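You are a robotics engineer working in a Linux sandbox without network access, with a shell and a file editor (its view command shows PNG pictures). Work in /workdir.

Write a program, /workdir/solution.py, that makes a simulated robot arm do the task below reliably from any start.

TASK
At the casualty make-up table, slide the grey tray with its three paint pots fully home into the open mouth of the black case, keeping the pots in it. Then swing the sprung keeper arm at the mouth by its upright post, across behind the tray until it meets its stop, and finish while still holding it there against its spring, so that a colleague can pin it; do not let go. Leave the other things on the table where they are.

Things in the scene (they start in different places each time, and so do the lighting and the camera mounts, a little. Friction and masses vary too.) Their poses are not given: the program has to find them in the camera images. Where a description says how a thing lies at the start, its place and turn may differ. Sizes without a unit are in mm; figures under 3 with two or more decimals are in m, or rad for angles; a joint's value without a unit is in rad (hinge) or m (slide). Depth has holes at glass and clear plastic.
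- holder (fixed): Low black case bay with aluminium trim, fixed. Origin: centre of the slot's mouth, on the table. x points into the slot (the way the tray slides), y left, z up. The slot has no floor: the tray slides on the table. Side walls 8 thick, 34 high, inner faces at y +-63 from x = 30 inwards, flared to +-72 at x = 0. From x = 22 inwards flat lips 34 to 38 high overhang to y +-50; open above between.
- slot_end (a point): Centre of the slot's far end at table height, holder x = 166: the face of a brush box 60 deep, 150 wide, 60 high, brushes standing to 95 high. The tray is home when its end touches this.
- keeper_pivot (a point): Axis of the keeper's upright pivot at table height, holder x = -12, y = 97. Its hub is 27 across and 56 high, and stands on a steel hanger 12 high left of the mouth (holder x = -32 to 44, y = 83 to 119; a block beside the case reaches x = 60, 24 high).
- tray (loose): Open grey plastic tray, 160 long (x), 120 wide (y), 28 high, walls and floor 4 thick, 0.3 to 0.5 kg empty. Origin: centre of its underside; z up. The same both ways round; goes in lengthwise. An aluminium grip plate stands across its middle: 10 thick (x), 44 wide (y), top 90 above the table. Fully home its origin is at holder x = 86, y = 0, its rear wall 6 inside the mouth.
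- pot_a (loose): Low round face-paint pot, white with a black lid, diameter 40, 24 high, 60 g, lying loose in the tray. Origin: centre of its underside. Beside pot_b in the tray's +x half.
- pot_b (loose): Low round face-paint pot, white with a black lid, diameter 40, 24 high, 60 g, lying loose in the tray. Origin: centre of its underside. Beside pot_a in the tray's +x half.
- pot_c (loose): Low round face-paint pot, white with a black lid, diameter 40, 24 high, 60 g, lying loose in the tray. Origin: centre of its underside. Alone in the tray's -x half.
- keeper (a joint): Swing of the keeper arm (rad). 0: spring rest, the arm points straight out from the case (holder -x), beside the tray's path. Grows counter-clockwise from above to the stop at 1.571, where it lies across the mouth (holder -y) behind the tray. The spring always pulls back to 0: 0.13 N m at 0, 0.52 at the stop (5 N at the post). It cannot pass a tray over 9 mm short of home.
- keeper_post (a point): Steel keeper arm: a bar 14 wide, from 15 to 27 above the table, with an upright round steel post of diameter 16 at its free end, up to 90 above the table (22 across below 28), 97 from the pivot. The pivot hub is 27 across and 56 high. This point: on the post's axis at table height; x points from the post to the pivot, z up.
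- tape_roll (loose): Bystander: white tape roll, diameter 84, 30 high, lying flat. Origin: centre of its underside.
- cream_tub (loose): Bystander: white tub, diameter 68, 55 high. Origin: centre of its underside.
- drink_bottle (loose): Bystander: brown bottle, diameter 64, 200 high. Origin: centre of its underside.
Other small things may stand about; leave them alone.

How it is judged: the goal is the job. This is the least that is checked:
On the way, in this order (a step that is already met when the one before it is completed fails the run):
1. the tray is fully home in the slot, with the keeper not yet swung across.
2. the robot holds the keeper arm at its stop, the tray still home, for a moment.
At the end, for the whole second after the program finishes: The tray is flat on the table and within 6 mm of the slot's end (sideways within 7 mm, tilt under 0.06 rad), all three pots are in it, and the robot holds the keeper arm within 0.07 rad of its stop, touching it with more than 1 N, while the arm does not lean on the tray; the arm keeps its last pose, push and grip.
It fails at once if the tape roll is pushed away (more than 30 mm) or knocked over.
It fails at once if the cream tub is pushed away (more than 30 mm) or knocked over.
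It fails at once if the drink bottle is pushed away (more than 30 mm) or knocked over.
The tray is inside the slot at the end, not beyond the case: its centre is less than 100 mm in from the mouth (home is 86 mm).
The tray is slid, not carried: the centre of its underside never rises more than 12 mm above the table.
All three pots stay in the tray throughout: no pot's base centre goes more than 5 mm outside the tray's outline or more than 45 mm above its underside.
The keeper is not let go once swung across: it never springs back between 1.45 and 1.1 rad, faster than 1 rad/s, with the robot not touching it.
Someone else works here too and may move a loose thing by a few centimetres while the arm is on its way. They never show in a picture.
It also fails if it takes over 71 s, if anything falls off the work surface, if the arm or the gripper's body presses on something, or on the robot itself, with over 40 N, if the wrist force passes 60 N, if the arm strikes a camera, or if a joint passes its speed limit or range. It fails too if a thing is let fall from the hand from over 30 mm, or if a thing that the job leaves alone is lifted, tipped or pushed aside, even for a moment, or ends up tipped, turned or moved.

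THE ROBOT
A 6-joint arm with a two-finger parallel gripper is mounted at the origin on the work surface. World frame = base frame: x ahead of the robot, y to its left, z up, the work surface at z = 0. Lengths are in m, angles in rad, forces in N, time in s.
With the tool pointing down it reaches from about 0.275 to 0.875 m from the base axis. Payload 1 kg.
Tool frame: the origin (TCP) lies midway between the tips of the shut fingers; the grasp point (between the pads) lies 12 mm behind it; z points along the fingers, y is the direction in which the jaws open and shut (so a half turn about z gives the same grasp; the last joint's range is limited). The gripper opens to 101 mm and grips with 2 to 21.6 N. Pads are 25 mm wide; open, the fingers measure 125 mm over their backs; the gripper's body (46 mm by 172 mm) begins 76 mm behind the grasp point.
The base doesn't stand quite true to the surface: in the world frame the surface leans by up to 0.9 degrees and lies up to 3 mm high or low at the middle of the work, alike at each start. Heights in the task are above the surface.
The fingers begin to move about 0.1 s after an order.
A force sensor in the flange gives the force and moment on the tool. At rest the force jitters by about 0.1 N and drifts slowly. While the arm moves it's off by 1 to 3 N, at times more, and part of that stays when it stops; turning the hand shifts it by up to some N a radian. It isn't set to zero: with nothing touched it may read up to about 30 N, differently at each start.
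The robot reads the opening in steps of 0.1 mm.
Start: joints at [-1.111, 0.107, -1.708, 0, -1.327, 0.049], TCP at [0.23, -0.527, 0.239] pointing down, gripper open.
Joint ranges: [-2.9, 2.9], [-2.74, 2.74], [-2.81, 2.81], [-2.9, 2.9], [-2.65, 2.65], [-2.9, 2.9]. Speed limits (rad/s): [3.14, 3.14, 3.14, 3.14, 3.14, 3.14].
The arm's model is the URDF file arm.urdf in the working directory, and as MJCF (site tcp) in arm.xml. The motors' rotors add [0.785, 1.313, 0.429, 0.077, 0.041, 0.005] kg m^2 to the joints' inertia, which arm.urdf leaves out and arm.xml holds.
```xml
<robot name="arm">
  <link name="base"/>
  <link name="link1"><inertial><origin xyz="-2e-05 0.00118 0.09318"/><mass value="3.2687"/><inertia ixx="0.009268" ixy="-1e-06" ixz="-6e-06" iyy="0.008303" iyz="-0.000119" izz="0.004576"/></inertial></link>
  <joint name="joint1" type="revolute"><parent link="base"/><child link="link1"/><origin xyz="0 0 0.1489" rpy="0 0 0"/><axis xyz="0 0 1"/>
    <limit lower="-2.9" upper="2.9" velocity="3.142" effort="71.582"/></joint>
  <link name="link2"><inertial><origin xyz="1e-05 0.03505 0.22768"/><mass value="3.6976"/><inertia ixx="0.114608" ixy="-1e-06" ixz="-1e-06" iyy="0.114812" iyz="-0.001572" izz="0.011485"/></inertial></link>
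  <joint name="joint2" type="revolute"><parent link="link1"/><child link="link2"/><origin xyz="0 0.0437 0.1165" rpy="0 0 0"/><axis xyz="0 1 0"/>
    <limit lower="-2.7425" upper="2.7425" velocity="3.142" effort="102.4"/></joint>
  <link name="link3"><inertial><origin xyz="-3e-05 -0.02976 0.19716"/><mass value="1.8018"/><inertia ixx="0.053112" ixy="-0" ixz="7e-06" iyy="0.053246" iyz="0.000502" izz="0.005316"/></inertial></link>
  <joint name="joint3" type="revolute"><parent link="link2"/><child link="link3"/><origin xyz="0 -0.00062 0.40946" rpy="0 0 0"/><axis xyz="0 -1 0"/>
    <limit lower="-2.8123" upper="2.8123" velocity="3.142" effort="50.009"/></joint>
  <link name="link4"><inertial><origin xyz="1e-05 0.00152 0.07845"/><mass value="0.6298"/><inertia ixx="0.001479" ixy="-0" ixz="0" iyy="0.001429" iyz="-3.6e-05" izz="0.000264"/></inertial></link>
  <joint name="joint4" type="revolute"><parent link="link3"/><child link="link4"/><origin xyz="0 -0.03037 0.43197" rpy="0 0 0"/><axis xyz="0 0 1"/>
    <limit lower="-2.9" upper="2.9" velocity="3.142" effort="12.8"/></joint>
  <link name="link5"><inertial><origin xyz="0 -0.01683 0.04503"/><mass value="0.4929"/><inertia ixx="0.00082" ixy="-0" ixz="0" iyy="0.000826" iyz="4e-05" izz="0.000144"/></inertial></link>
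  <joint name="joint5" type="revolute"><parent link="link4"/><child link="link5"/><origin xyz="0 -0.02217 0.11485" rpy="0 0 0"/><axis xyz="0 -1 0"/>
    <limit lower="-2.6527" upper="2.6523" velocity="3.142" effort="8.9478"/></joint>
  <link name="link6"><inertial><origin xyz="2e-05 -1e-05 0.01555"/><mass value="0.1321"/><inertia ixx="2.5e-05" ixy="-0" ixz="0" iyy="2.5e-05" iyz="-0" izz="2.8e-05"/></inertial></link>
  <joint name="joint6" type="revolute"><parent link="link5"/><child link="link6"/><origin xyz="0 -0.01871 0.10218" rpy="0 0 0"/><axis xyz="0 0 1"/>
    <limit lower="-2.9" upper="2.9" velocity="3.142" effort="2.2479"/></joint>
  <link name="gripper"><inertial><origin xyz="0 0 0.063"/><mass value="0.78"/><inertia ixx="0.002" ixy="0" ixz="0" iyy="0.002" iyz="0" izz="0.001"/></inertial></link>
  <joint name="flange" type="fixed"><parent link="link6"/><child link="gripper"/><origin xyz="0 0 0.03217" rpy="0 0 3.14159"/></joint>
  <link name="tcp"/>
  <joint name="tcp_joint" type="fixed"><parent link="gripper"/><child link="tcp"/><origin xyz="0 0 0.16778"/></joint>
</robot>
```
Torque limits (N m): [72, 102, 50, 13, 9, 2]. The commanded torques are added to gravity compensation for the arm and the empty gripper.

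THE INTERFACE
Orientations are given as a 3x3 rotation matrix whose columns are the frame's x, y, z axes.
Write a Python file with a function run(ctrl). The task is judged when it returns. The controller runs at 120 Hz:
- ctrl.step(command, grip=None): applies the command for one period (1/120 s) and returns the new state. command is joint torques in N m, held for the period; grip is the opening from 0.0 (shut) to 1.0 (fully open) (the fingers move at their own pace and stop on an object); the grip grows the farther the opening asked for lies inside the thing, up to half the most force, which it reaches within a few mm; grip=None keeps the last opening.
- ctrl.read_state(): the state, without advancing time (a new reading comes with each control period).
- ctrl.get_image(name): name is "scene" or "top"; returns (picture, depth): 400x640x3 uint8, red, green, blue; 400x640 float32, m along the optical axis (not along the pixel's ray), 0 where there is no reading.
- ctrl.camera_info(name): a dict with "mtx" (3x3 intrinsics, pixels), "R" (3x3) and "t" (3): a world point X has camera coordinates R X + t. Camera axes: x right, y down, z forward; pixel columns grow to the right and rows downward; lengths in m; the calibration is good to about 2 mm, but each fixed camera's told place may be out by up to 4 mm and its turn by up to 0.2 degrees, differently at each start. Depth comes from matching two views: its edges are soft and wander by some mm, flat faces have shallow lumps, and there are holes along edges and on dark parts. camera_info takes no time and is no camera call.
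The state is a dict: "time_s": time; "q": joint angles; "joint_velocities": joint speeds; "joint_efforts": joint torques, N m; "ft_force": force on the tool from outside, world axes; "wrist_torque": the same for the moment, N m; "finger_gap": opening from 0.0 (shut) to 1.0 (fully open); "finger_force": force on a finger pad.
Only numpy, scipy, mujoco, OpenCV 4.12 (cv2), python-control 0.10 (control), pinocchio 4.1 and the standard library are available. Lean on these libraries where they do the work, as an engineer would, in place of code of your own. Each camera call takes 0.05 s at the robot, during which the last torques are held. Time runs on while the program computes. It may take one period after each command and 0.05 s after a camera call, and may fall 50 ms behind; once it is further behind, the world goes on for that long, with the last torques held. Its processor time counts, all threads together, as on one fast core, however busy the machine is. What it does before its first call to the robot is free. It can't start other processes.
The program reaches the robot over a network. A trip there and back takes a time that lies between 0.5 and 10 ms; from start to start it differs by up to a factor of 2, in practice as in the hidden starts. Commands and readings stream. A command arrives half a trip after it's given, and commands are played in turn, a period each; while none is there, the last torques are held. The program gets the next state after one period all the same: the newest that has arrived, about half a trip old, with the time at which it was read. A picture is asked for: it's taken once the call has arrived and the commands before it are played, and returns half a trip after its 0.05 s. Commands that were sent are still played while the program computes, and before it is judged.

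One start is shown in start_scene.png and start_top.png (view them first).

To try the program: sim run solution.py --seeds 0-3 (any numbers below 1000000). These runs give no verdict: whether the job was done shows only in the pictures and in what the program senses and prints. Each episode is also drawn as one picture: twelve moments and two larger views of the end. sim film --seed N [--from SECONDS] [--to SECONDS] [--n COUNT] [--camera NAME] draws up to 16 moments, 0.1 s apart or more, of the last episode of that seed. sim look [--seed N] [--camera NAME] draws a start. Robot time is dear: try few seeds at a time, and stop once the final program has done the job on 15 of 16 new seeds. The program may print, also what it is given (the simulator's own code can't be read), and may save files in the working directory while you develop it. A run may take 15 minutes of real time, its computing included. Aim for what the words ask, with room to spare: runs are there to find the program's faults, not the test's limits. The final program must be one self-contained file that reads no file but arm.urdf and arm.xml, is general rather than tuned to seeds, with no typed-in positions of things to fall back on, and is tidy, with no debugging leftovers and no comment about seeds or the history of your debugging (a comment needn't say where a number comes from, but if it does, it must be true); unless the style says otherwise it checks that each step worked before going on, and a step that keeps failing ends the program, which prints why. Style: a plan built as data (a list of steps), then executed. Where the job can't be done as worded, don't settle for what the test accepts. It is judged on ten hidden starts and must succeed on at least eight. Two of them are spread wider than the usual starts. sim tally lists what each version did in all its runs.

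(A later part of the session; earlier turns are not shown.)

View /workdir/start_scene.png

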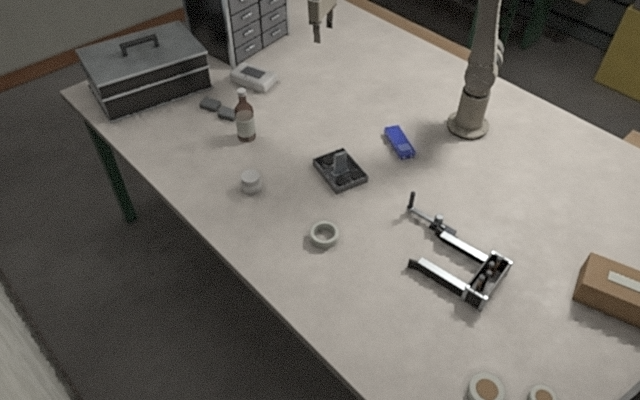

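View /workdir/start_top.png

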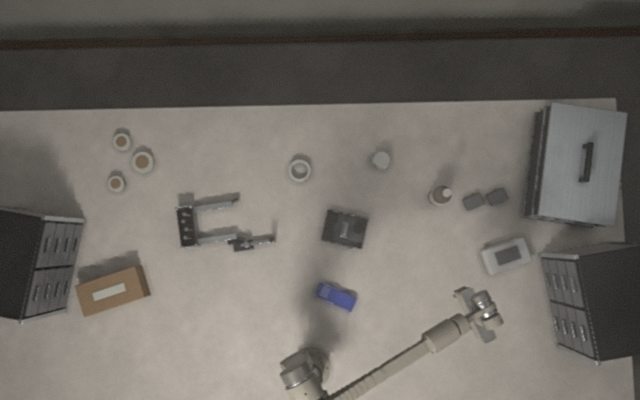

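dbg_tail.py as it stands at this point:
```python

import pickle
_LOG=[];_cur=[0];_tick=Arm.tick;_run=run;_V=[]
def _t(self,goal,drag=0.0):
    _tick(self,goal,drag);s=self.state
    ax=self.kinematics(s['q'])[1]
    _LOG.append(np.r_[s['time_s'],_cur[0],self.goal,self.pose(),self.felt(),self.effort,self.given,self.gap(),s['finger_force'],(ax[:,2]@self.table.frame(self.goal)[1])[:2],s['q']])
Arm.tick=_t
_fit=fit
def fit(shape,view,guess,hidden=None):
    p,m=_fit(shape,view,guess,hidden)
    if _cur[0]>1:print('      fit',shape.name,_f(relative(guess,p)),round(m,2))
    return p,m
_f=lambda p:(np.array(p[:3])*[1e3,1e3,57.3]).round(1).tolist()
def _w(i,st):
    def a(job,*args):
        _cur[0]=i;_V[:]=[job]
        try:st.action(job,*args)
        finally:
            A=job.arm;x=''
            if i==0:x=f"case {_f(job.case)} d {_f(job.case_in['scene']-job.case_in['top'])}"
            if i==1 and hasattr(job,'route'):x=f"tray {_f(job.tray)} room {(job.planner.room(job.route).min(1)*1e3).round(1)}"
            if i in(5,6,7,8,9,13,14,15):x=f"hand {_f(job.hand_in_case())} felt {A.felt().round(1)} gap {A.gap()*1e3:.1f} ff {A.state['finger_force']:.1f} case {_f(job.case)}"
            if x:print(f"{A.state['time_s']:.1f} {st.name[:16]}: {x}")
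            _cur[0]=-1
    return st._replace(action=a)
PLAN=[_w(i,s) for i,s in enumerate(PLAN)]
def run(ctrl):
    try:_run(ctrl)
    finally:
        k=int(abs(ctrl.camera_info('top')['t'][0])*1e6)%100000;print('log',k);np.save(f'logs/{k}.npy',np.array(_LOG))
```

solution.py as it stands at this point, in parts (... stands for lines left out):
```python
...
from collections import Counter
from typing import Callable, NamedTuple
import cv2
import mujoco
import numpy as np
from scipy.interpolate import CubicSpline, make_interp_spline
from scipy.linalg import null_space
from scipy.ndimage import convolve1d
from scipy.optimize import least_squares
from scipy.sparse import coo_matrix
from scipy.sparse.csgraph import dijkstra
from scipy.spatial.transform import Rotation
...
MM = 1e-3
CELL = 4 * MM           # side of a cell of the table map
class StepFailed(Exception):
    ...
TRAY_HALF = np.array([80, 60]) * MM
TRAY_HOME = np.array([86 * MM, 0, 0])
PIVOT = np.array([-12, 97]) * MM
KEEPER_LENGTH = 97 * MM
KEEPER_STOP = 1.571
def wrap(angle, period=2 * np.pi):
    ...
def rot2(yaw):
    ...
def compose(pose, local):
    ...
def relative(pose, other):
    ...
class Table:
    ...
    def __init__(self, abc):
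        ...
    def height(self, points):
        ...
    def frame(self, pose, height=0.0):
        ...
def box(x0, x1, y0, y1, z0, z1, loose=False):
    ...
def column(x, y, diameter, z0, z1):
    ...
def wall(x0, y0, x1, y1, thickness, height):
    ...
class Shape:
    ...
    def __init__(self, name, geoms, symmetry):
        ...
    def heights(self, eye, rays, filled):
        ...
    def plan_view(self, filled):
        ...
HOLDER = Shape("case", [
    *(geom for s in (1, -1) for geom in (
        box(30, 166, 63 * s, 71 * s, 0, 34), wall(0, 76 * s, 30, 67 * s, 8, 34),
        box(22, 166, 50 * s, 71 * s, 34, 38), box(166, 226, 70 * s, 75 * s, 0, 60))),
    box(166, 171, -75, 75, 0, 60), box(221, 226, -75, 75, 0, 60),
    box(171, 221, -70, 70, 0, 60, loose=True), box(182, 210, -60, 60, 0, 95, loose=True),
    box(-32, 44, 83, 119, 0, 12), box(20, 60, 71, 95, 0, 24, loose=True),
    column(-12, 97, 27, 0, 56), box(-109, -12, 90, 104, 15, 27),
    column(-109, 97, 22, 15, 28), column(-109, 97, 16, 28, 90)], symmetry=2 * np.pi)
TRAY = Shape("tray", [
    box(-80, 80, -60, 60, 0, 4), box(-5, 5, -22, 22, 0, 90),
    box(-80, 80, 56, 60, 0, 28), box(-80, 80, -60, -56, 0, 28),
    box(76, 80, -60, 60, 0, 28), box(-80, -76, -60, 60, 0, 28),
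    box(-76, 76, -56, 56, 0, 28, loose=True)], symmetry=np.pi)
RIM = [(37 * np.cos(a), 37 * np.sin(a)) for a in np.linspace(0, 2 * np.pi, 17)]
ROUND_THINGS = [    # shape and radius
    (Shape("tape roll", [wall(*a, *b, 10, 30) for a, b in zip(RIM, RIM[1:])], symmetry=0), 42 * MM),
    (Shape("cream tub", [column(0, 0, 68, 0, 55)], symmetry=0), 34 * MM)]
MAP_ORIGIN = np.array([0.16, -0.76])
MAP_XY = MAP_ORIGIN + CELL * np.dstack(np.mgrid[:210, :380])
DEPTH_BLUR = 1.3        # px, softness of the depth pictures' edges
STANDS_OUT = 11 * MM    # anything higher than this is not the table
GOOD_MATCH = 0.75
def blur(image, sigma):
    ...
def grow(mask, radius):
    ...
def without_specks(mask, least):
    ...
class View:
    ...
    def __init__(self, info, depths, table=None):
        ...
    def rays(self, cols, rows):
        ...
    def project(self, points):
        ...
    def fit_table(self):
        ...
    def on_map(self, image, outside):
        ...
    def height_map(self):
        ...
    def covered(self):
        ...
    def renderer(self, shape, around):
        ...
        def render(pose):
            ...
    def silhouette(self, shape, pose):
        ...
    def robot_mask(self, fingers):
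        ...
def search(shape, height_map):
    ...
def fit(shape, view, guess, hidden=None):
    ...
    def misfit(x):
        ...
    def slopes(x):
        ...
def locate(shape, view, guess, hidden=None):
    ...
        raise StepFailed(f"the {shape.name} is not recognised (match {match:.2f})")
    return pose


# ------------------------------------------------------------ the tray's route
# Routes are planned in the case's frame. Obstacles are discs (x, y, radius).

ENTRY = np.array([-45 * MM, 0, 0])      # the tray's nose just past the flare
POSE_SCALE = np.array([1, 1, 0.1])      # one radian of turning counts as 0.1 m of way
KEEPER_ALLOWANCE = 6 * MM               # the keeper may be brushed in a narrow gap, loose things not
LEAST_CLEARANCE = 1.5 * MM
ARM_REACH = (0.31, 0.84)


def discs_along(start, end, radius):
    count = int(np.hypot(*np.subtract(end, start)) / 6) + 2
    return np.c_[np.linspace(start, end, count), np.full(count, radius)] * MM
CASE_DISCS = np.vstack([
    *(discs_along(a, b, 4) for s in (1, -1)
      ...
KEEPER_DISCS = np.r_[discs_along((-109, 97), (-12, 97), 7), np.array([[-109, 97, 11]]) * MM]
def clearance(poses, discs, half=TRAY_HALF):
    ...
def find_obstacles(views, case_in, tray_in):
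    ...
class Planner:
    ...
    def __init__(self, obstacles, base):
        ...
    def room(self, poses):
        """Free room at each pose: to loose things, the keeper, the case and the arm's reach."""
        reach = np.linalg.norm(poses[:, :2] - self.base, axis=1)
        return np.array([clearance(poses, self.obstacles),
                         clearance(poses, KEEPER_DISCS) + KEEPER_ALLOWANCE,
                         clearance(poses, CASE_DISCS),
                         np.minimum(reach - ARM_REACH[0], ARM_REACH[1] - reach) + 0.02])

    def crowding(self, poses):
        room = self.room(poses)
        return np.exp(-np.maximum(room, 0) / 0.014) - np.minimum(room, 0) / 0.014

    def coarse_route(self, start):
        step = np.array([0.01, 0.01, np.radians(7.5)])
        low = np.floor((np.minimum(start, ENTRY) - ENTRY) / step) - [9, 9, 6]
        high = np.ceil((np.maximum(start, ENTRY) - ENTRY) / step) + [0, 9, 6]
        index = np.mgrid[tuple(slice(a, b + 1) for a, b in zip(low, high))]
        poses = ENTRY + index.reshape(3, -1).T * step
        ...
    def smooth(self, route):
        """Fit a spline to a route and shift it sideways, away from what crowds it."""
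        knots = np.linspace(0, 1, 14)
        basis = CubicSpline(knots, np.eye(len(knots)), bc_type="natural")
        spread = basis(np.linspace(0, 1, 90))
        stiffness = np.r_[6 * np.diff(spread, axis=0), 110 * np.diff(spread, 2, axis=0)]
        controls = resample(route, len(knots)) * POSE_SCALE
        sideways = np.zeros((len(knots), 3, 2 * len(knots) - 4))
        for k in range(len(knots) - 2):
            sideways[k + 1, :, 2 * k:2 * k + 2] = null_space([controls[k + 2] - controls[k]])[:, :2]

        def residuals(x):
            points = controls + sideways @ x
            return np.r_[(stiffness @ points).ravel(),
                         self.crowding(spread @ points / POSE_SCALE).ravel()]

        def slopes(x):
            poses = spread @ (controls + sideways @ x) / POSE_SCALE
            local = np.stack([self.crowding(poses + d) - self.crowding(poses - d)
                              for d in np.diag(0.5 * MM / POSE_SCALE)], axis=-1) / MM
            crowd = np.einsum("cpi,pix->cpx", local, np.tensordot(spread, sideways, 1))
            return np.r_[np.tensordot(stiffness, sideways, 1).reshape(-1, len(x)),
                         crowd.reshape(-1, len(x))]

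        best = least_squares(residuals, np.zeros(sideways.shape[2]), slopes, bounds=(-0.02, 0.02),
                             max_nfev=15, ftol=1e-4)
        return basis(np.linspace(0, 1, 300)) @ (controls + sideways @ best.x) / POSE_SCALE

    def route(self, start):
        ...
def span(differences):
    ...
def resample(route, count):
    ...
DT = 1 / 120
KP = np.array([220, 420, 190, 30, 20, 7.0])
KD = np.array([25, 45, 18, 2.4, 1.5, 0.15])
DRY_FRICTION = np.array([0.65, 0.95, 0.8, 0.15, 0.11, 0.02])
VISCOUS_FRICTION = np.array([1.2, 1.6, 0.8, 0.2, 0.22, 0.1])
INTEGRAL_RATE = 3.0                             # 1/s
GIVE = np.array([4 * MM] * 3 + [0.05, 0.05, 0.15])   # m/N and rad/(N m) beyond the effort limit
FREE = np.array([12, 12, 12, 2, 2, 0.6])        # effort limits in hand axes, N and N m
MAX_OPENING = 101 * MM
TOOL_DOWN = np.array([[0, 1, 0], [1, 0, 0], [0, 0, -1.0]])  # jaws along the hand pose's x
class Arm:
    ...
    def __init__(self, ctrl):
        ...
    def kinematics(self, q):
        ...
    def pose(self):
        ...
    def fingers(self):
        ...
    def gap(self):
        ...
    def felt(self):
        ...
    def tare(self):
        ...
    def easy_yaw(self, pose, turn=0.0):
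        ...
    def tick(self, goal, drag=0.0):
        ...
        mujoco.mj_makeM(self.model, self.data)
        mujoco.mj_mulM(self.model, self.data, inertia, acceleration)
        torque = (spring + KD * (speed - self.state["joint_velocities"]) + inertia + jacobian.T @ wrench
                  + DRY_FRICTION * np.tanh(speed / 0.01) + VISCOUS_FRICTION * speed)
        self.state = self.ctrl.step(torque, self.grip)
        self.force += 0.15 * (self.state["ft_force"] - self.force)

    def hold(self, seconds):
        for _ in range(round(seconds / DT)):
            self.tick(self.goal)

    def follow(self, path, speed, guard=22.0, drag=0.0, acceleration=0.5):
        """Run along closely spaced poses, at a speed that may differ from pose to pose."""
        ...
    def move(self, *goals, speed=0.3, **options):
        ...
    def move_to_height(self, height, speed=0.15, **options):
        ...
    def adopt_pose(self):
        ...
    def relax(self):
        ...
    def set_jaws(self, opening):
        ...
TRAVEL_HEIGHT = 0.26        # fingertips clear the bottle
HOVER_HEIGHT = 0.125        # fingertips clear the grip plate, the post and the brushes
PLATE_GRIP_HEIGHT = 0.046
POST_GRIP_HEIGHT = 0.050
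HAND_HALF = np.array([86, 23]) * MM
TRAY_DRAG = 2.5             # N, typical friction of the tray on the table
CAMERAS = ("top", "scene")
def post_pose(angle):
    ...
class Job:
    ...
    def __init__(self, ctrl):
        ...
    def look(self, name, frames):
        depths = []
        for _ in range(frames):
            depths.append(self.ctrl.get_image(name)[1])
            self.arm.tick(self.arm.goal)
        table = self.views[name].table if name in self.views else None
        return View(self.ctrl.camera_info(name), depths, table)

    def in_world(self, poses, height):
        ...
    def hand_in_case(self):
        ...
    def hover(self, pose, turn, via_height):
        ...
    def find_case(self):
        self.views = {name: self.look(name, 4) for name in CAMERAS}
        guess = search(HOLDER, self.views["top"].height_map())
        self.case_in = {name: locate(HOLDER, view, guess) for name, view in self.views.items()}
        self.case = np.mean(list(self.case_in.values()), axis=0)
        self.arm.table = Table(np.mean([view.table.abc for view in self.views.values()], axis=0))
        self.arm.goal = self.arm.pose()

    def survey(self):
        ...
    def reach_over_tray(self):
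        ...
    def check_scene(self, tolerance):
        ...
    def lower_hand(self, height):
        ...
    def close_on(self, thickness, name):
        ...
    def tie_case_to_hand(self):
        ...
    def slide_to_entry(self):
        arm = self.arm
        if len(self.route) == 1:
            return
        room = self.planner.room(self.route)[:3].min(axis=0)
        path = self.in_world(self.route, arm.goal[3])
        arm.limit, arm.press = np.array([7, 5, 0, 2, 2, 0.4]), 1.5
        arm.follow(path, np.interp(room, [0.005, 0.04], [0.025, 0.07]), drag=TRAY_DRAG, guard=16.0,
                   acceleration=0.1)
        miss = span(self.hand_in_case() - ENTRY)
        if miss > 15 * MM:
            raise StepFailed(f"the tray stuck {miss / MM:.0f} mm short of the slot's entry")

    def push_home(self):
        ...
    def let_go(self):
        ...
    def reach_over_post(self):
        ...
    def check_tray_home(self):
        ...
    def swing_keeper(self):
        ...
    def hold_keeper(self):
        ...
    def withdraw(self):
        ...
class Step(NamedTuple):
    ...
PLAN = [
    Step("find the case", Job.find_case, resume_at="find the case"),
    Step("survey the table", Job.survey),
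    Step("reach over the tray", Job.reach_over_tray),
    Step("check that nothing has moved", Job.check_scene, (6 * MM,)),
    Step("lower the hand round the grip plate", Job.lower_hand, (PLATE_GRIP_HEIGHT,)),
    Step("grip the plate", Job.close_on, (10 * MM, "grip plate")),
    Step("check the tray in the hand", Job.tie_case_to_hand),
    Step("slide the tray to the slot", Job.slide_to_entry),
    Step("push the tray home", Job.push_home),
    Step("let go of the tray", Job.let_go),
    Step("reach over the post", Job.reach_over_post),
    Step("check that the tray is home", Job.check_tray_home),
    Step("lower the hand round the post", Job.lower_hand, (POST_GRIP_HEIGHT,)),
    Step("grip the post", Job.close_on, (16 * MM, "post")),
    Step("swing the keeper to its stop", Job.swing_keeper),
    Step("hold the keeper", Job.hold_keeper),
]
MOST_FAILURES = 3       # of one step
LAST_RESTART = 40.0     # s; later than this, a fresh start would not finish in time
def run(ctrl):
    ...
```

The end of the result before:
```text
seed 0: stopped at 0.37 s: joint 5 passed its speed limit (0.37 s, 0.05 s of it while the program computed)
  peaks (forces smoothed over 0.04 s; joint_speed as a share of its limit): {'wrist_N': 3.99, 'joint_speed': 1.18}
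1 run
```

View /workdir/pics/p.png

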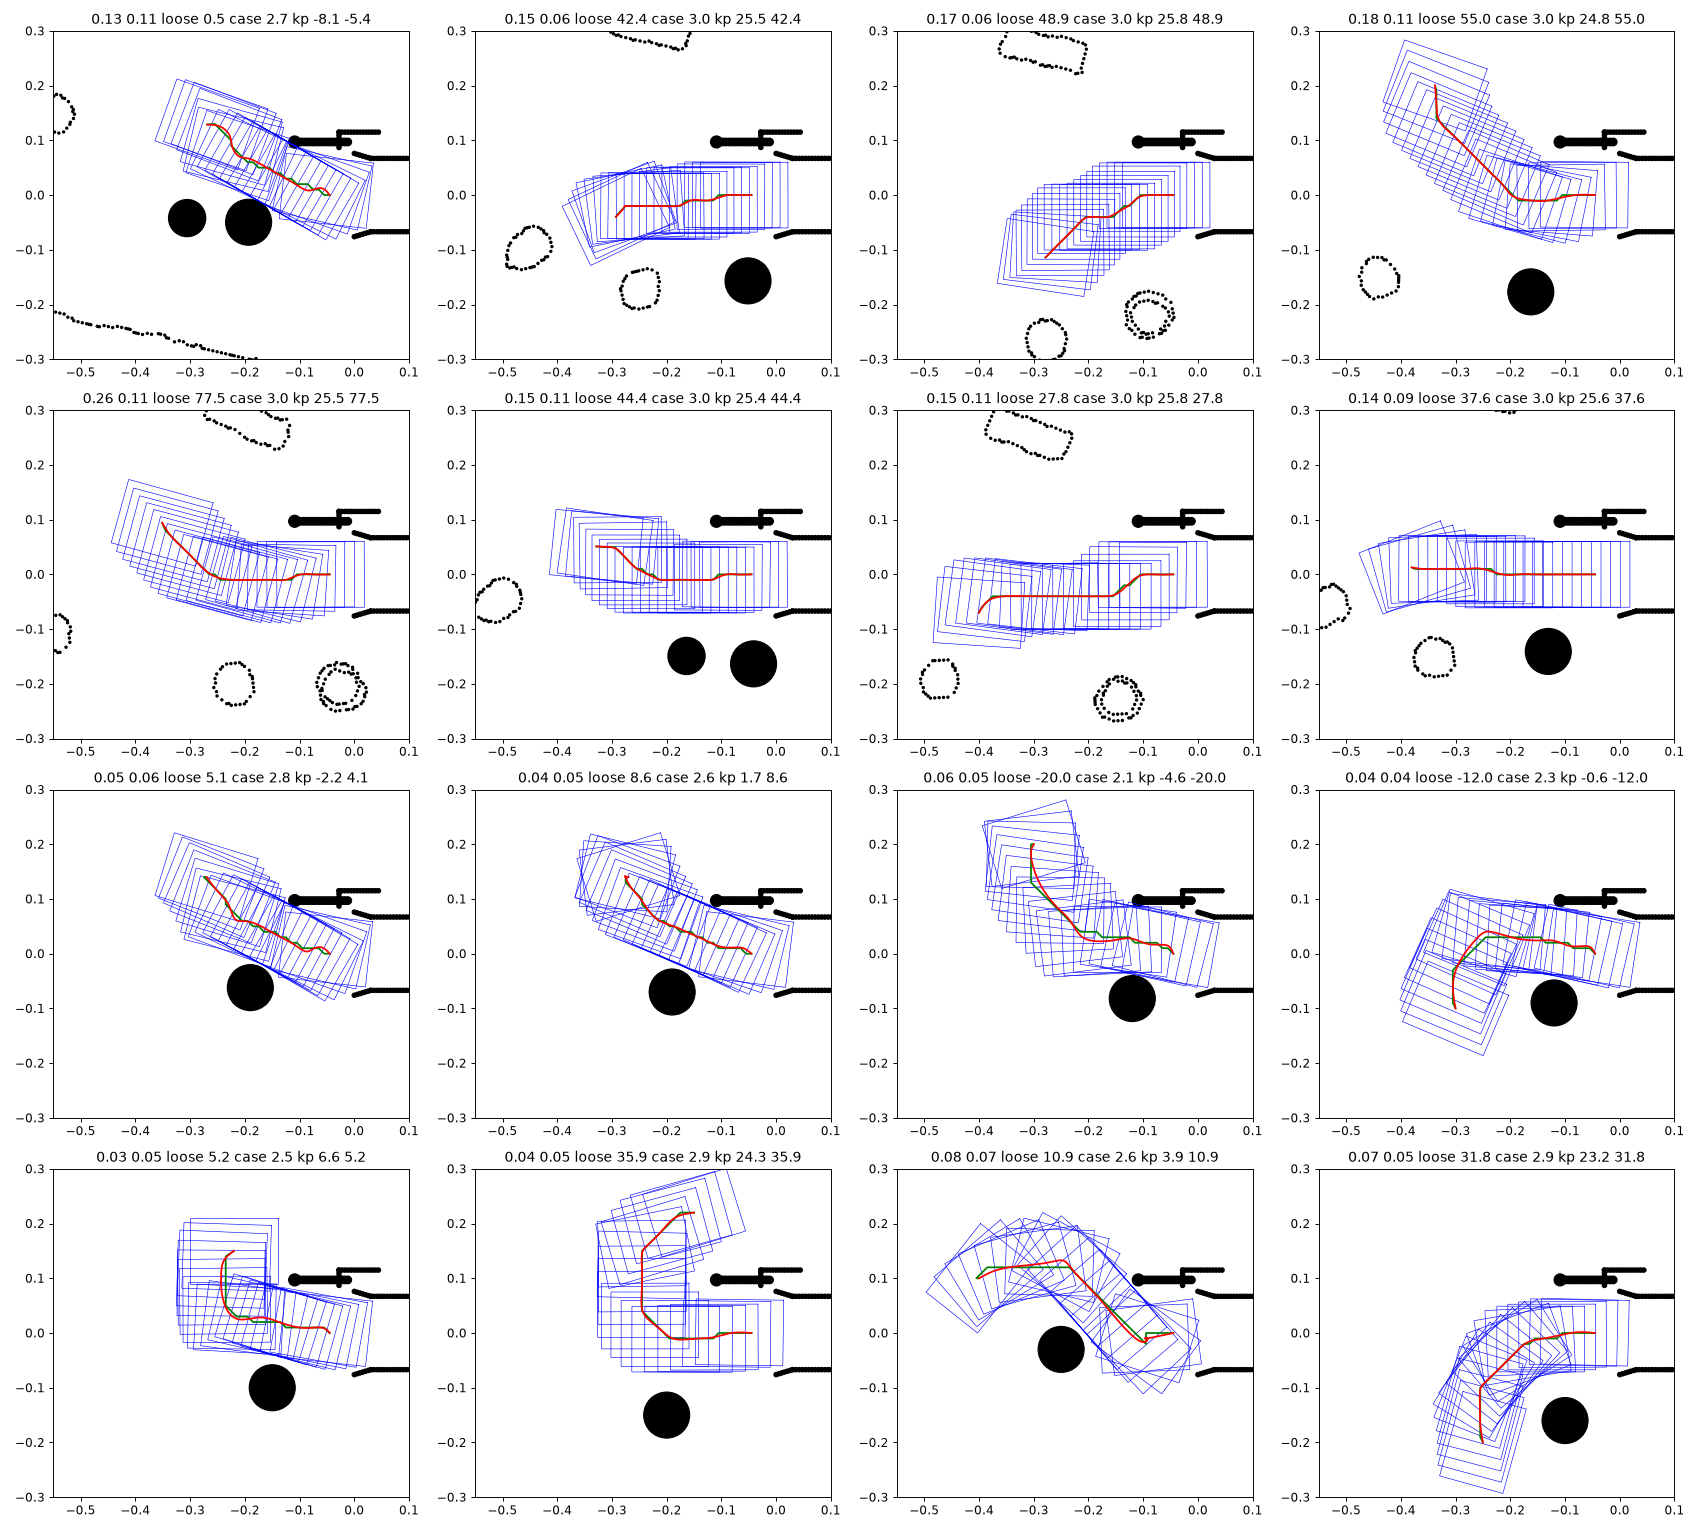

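```bash
cd /workdir; python3 - <<'E'
s=open('part_plan.py').read()
s=s.replace("ENTRY = np.array([-45 * MM, 0, 0])      # the tray's nose just past the flare","ENTRIES = np.arange(-45, 60, 20)[:, None] * [MM, 0, 0]  # at the first, the nose is just past the flare")
s=s.replace('''base[:2]

''','''base[:2]
        clear = clearance(ENTRIES, obstacles) > 15 * MM
        self.entry = ENTRIES[clear.argmax() if clear.any() else -1]

''')
a=s.index('    def room');s=s[:a]+s[a:].replace('ENTRY','self.entry')
s=s.replace("if start[0] > self.entry[0] - 0.01 and abs(start[1]) < 0.015 and abs(start[2]) < 0.15","if start[0] > self.entry[0] - 0.01 and abs(start[1]) < 0.01 and abs(start[2]) < 0.1")
s=s.replace("np.r_[6 * np.diff(spread, axis=0), 110 * np.diff(spread, 2, axis=0)]","np.r_[10 * np.diff(spread, axis=0), 160 * np.diff(spread, 2, axis=0)]").replace("max_nfev=15, ftol=1e-4","x_scale=0.01, max_nfev=25, ftol=1e-6")
s=s.replace("clearance(poses, CASE_DISCS),","clearance(poses, CASE_DISCS) + CASE_ALLOWANCE,").replace("LEAST_CLEARANCE =","CASE_ALLOWANCE = 2 * MM\nLEAST_CLEARANCE =")
s=s.replace('''    def crowding(self, poses):
        room = self.room(poses)
        return np.exp(-np.maximum(room, 0) / 0.014) - np.minimum(room, 0) / 0.014
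''','''    def crowding(self, poses):
        """Costs that fall off with the room; the slot itself is snug, so the case's falls fastest."""
        room = self.room(poses) / np.array([[14], [14], [6], [14]]) / MM
        return np.exp(-np.maximum(room, 0)) - np.minimum(room, 0)
''')
open('part_plan.py','w').write(s)
s=open('part_arm.py').read()
s=s.replace("self.hand_in_case() - ENTRY","self.hand_in_case() - self.planner.entry")
s=s.replace('''        depths = []
        for _ in range(frames):
            depths.append(self.ctrl.get_image(name)[1])
            self.arm.tick(self.arm.goal)
''','''        self.arm.rest()
        depths = [self.ctrl.get_image(name)[1] for _ in range(frames)]
''')
s=s.replace('''    def hold(self''','''    def rest(self):
        """Leave the still arm to its gravity compensation and friction during pictures and thought."""
        self.effort = np.zeros(6)
        self.state = self.ctrl.step(np.zeros(6), self.grip)

    def hold(self''')
s=s.replace("        self.arm.goal = self.arm.pose()\n","        self.arm.rest()\n        self.arm.goal = self.arm.pose()\n")
open('part_arm.py','w').write(s)
E
cat > b.sh <<'E'
cat part_vision.py part_plan.py > pv.py; cat pv.py part_arm.py > solution.py; cat solution.py dbg_tail.py > dbg.py
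E
sh b.sh; OMP_NUM_THREADS=1 python3 tp.py >/dev/null; sim run dbg.py --seeds 0
```

View /workdir/pics/p.png

```text
seed 0: ran (35.22 s, 1.94 s of it while the program computed)
  peaks (forces smoothed over 0.04 s; joint_speed as a share of its limit): {'wrist_N': 13.82, 'joint_speed': 0.55}
  printed:
    1.1 find the case: case [607.0, 54.0, 76.3] d [-9.3, 3.5, -0.1]
    1.4 survey the table: tray [-293.9, -41.6, 25.9] room [ 42.4  32.    5.  233.8]
          fit tray [0.0, -0.4, -0.8] 0.98
    9.0 grip the plate: hand [-294.1, -41.9, 25.8] felt [ 1.  -1.1  0.1] gap 10.0 ff 10.8 case [607.0, 54.0, 76.3]
          fit tray [2.9, -0.5, 1.2] 0.98
    9.0 check the tray i: hand [-291.0, -40.8, 25.8] felt [ 1.  -1.1  0.1] gap 10.0 ff 10.8 case [607.3, 50.7, 76.3]
    15.3 slide the tray t: hand [-45.5, -0.1, 0.1] felt [-1.   0.7  0.9] gap 10.0 ff 10.8 case [607.3, 50.7, 76.3]
    20.5 push the tray ho: hand [86.0, 0.5, -0.0] felt [1.3 1.1 0.2] gap 10.1 ff 10.7 case [607.5, 51.4, 76.3]
    21.6 let go of the tr: hand [86.0, 0.6, -0.0] felt [0. 0. 0.] gap 60.0 ff 0.0 case [607.5, 51.4, 76.3]
          fit tray [2.5, 0.9, -2.3] 0.99
    27.4 grip the post: hand [-108.9, 97.7, 89.9] felt [-0.4 -1.  -0.1] gap 15.8 ff 10.8 case [607.5, 51.4, 76.3]
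    32.7 swing the keeper: hand [-11.4, 0.3, 0.5] felt [14.4 -5.7  1.8] gap 16.0 ff 10.8 case [607.5, 51.4, 76.3]
    33.9 hold the keeper: hand [-11.3, 0.2, 0.1] felt [13.4 -8.6  2.5] gap 15.8 ff 10.8 case [607.5, 51.4, 76.3]
    The tray is home and the keeper is held at its stop.
    log 75533
seed 0 drawn, picture: /workdir/pics/film_13_0.png
1 run
```

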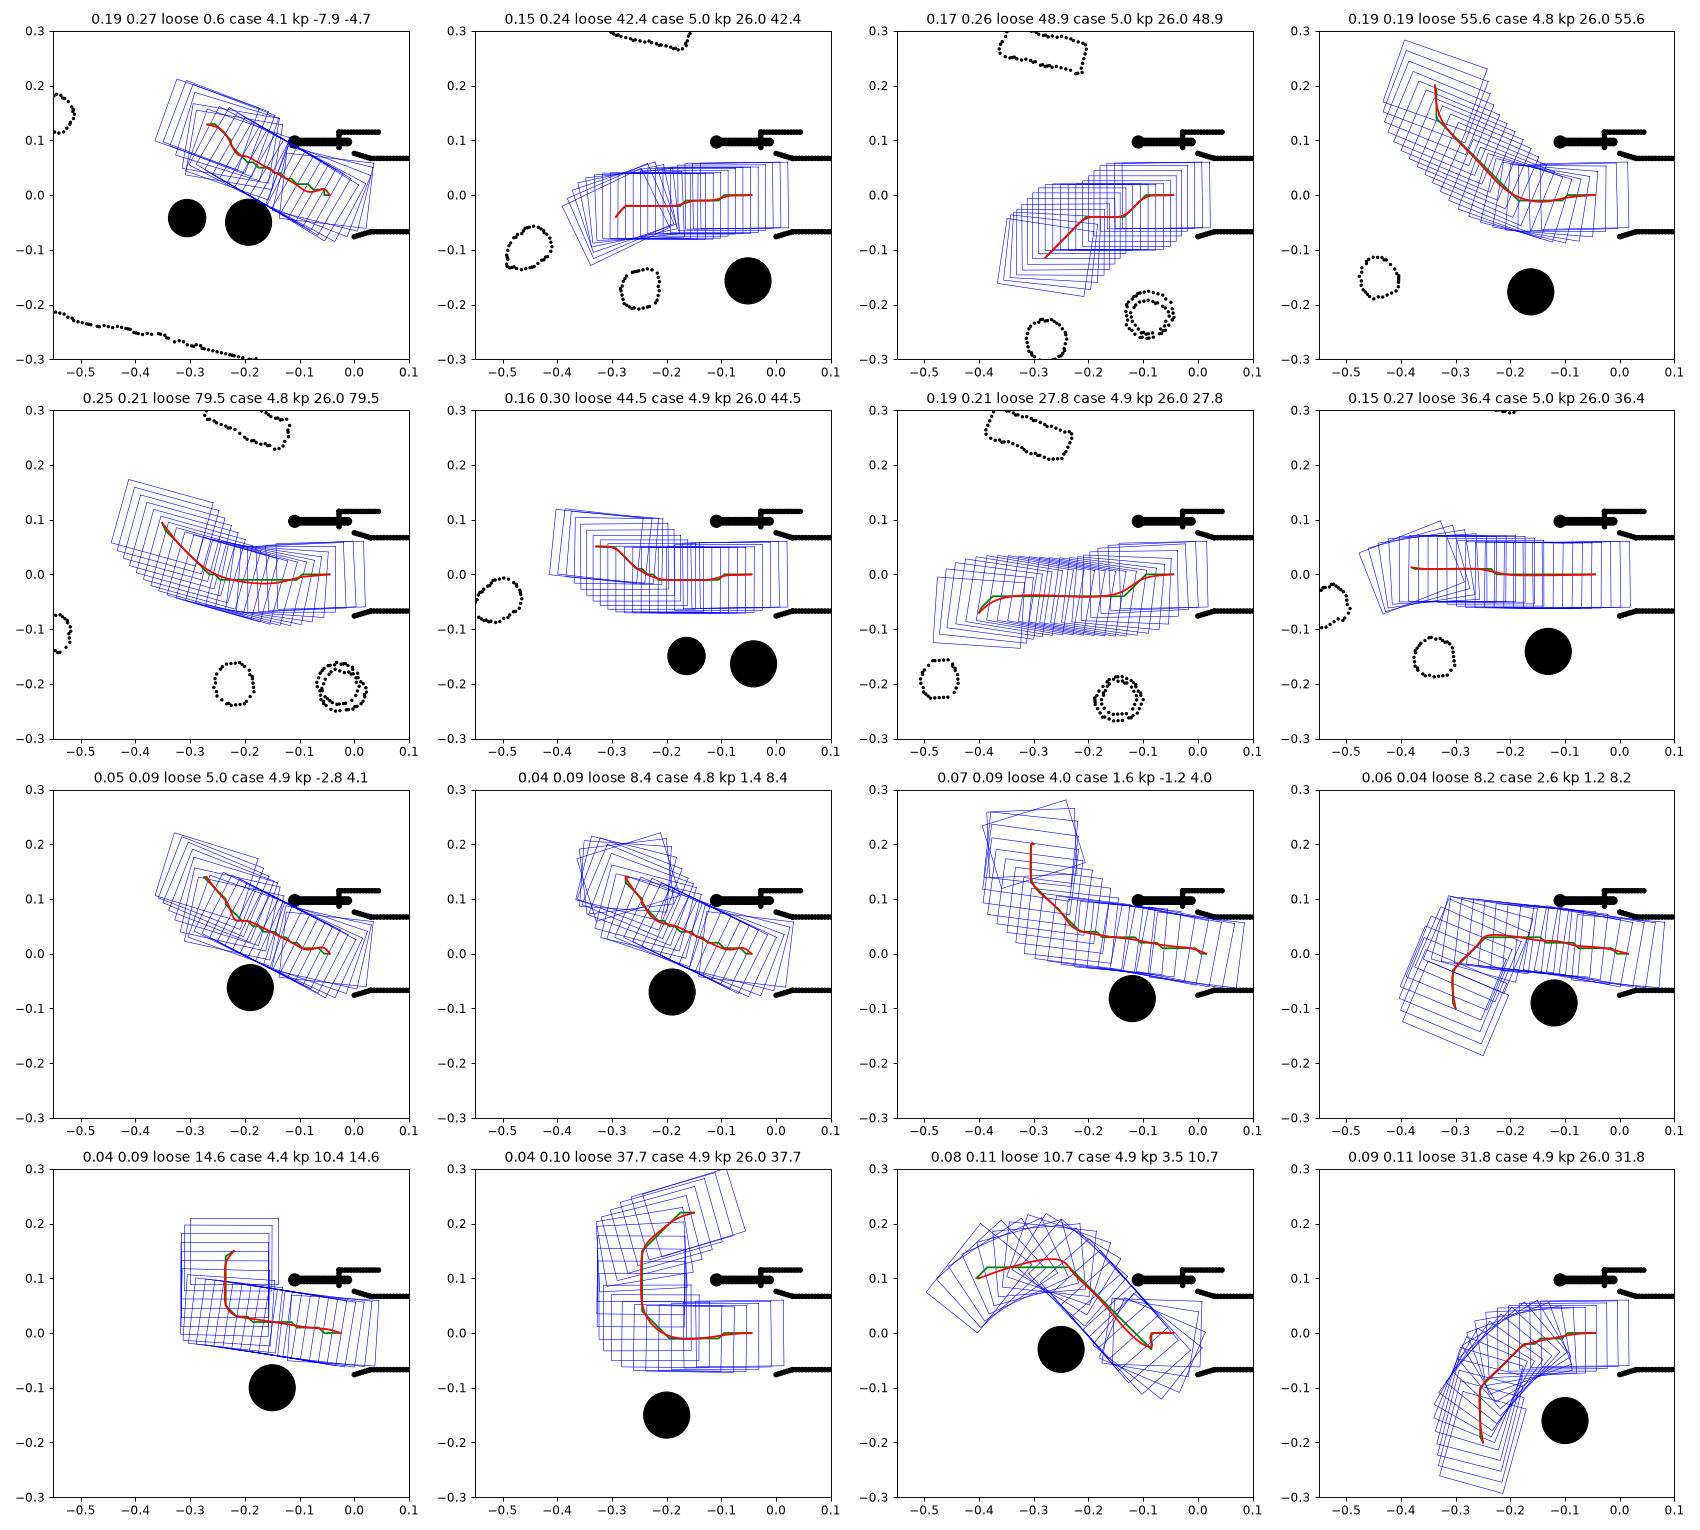

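```bash
cd /workdir; cat > pl.py <<'E'
import sys,numpy as np,matplotlib;matplotlib.use('Agg');import matplotlib.pyplot as P
n=len(sys.argv)-1
f,A=P.subplots(7,n,figsize=(20,16),squeeze=False)
for a,k in zip(A.T,sys.argv[1:]):
    L=np.load(f'logs/{k}.npy');t=L[:,0];e=L[:,6:10]-L[:,2:6];c,s=np.cos(L[:,4]),np.sin(L[:,4])
    a[0].plot(t,np.c_[c*e[:,0]+s*e[:,1],c*e[:,1]-s*e[:,0],e[:,3]]*1e3);a[0].set_ylim(-12,12);a[0].set_title('err xyz')
    a[1].plot(t,np.c_[e[:,2],L[:,27:29]]*57.3);a[1].set_title('yaw,tilt');a[1].set_ylim(-3,3)
    a[2].plot(t,L[:,10:13]);a[2].set_title('felt');a[3].plot(t,L[:,13:16]);a[3].plot(t,L[:,16:19]*10,':');a[3].set_title('effort')
    a[4].plot(t,L[:,19:22]*1e3);a[4].plot(t,L[:,22:25]*57,':');a[4].set_title('given');a[5].plot(t,L[:,25]*1e3);a[5].plot(t,L[:,26]);a[5].plot(t,L[:,9]*1e3);a[5].set_ylim(0,70);a[6].plot(t,L[:,29:35])
    for x in a:
        x.grid()
        for i in np.nonzero(np.diff(L[:,1]))[0]:x.axvline(t[i],c='k',lw=.5)
P.tight_layout();P.savefig('pics/p.png',dpi=90)
E
python3 pl.py 75533
```

View /workdir/pics/p.png

View /workdir/pics/film_13_0.png

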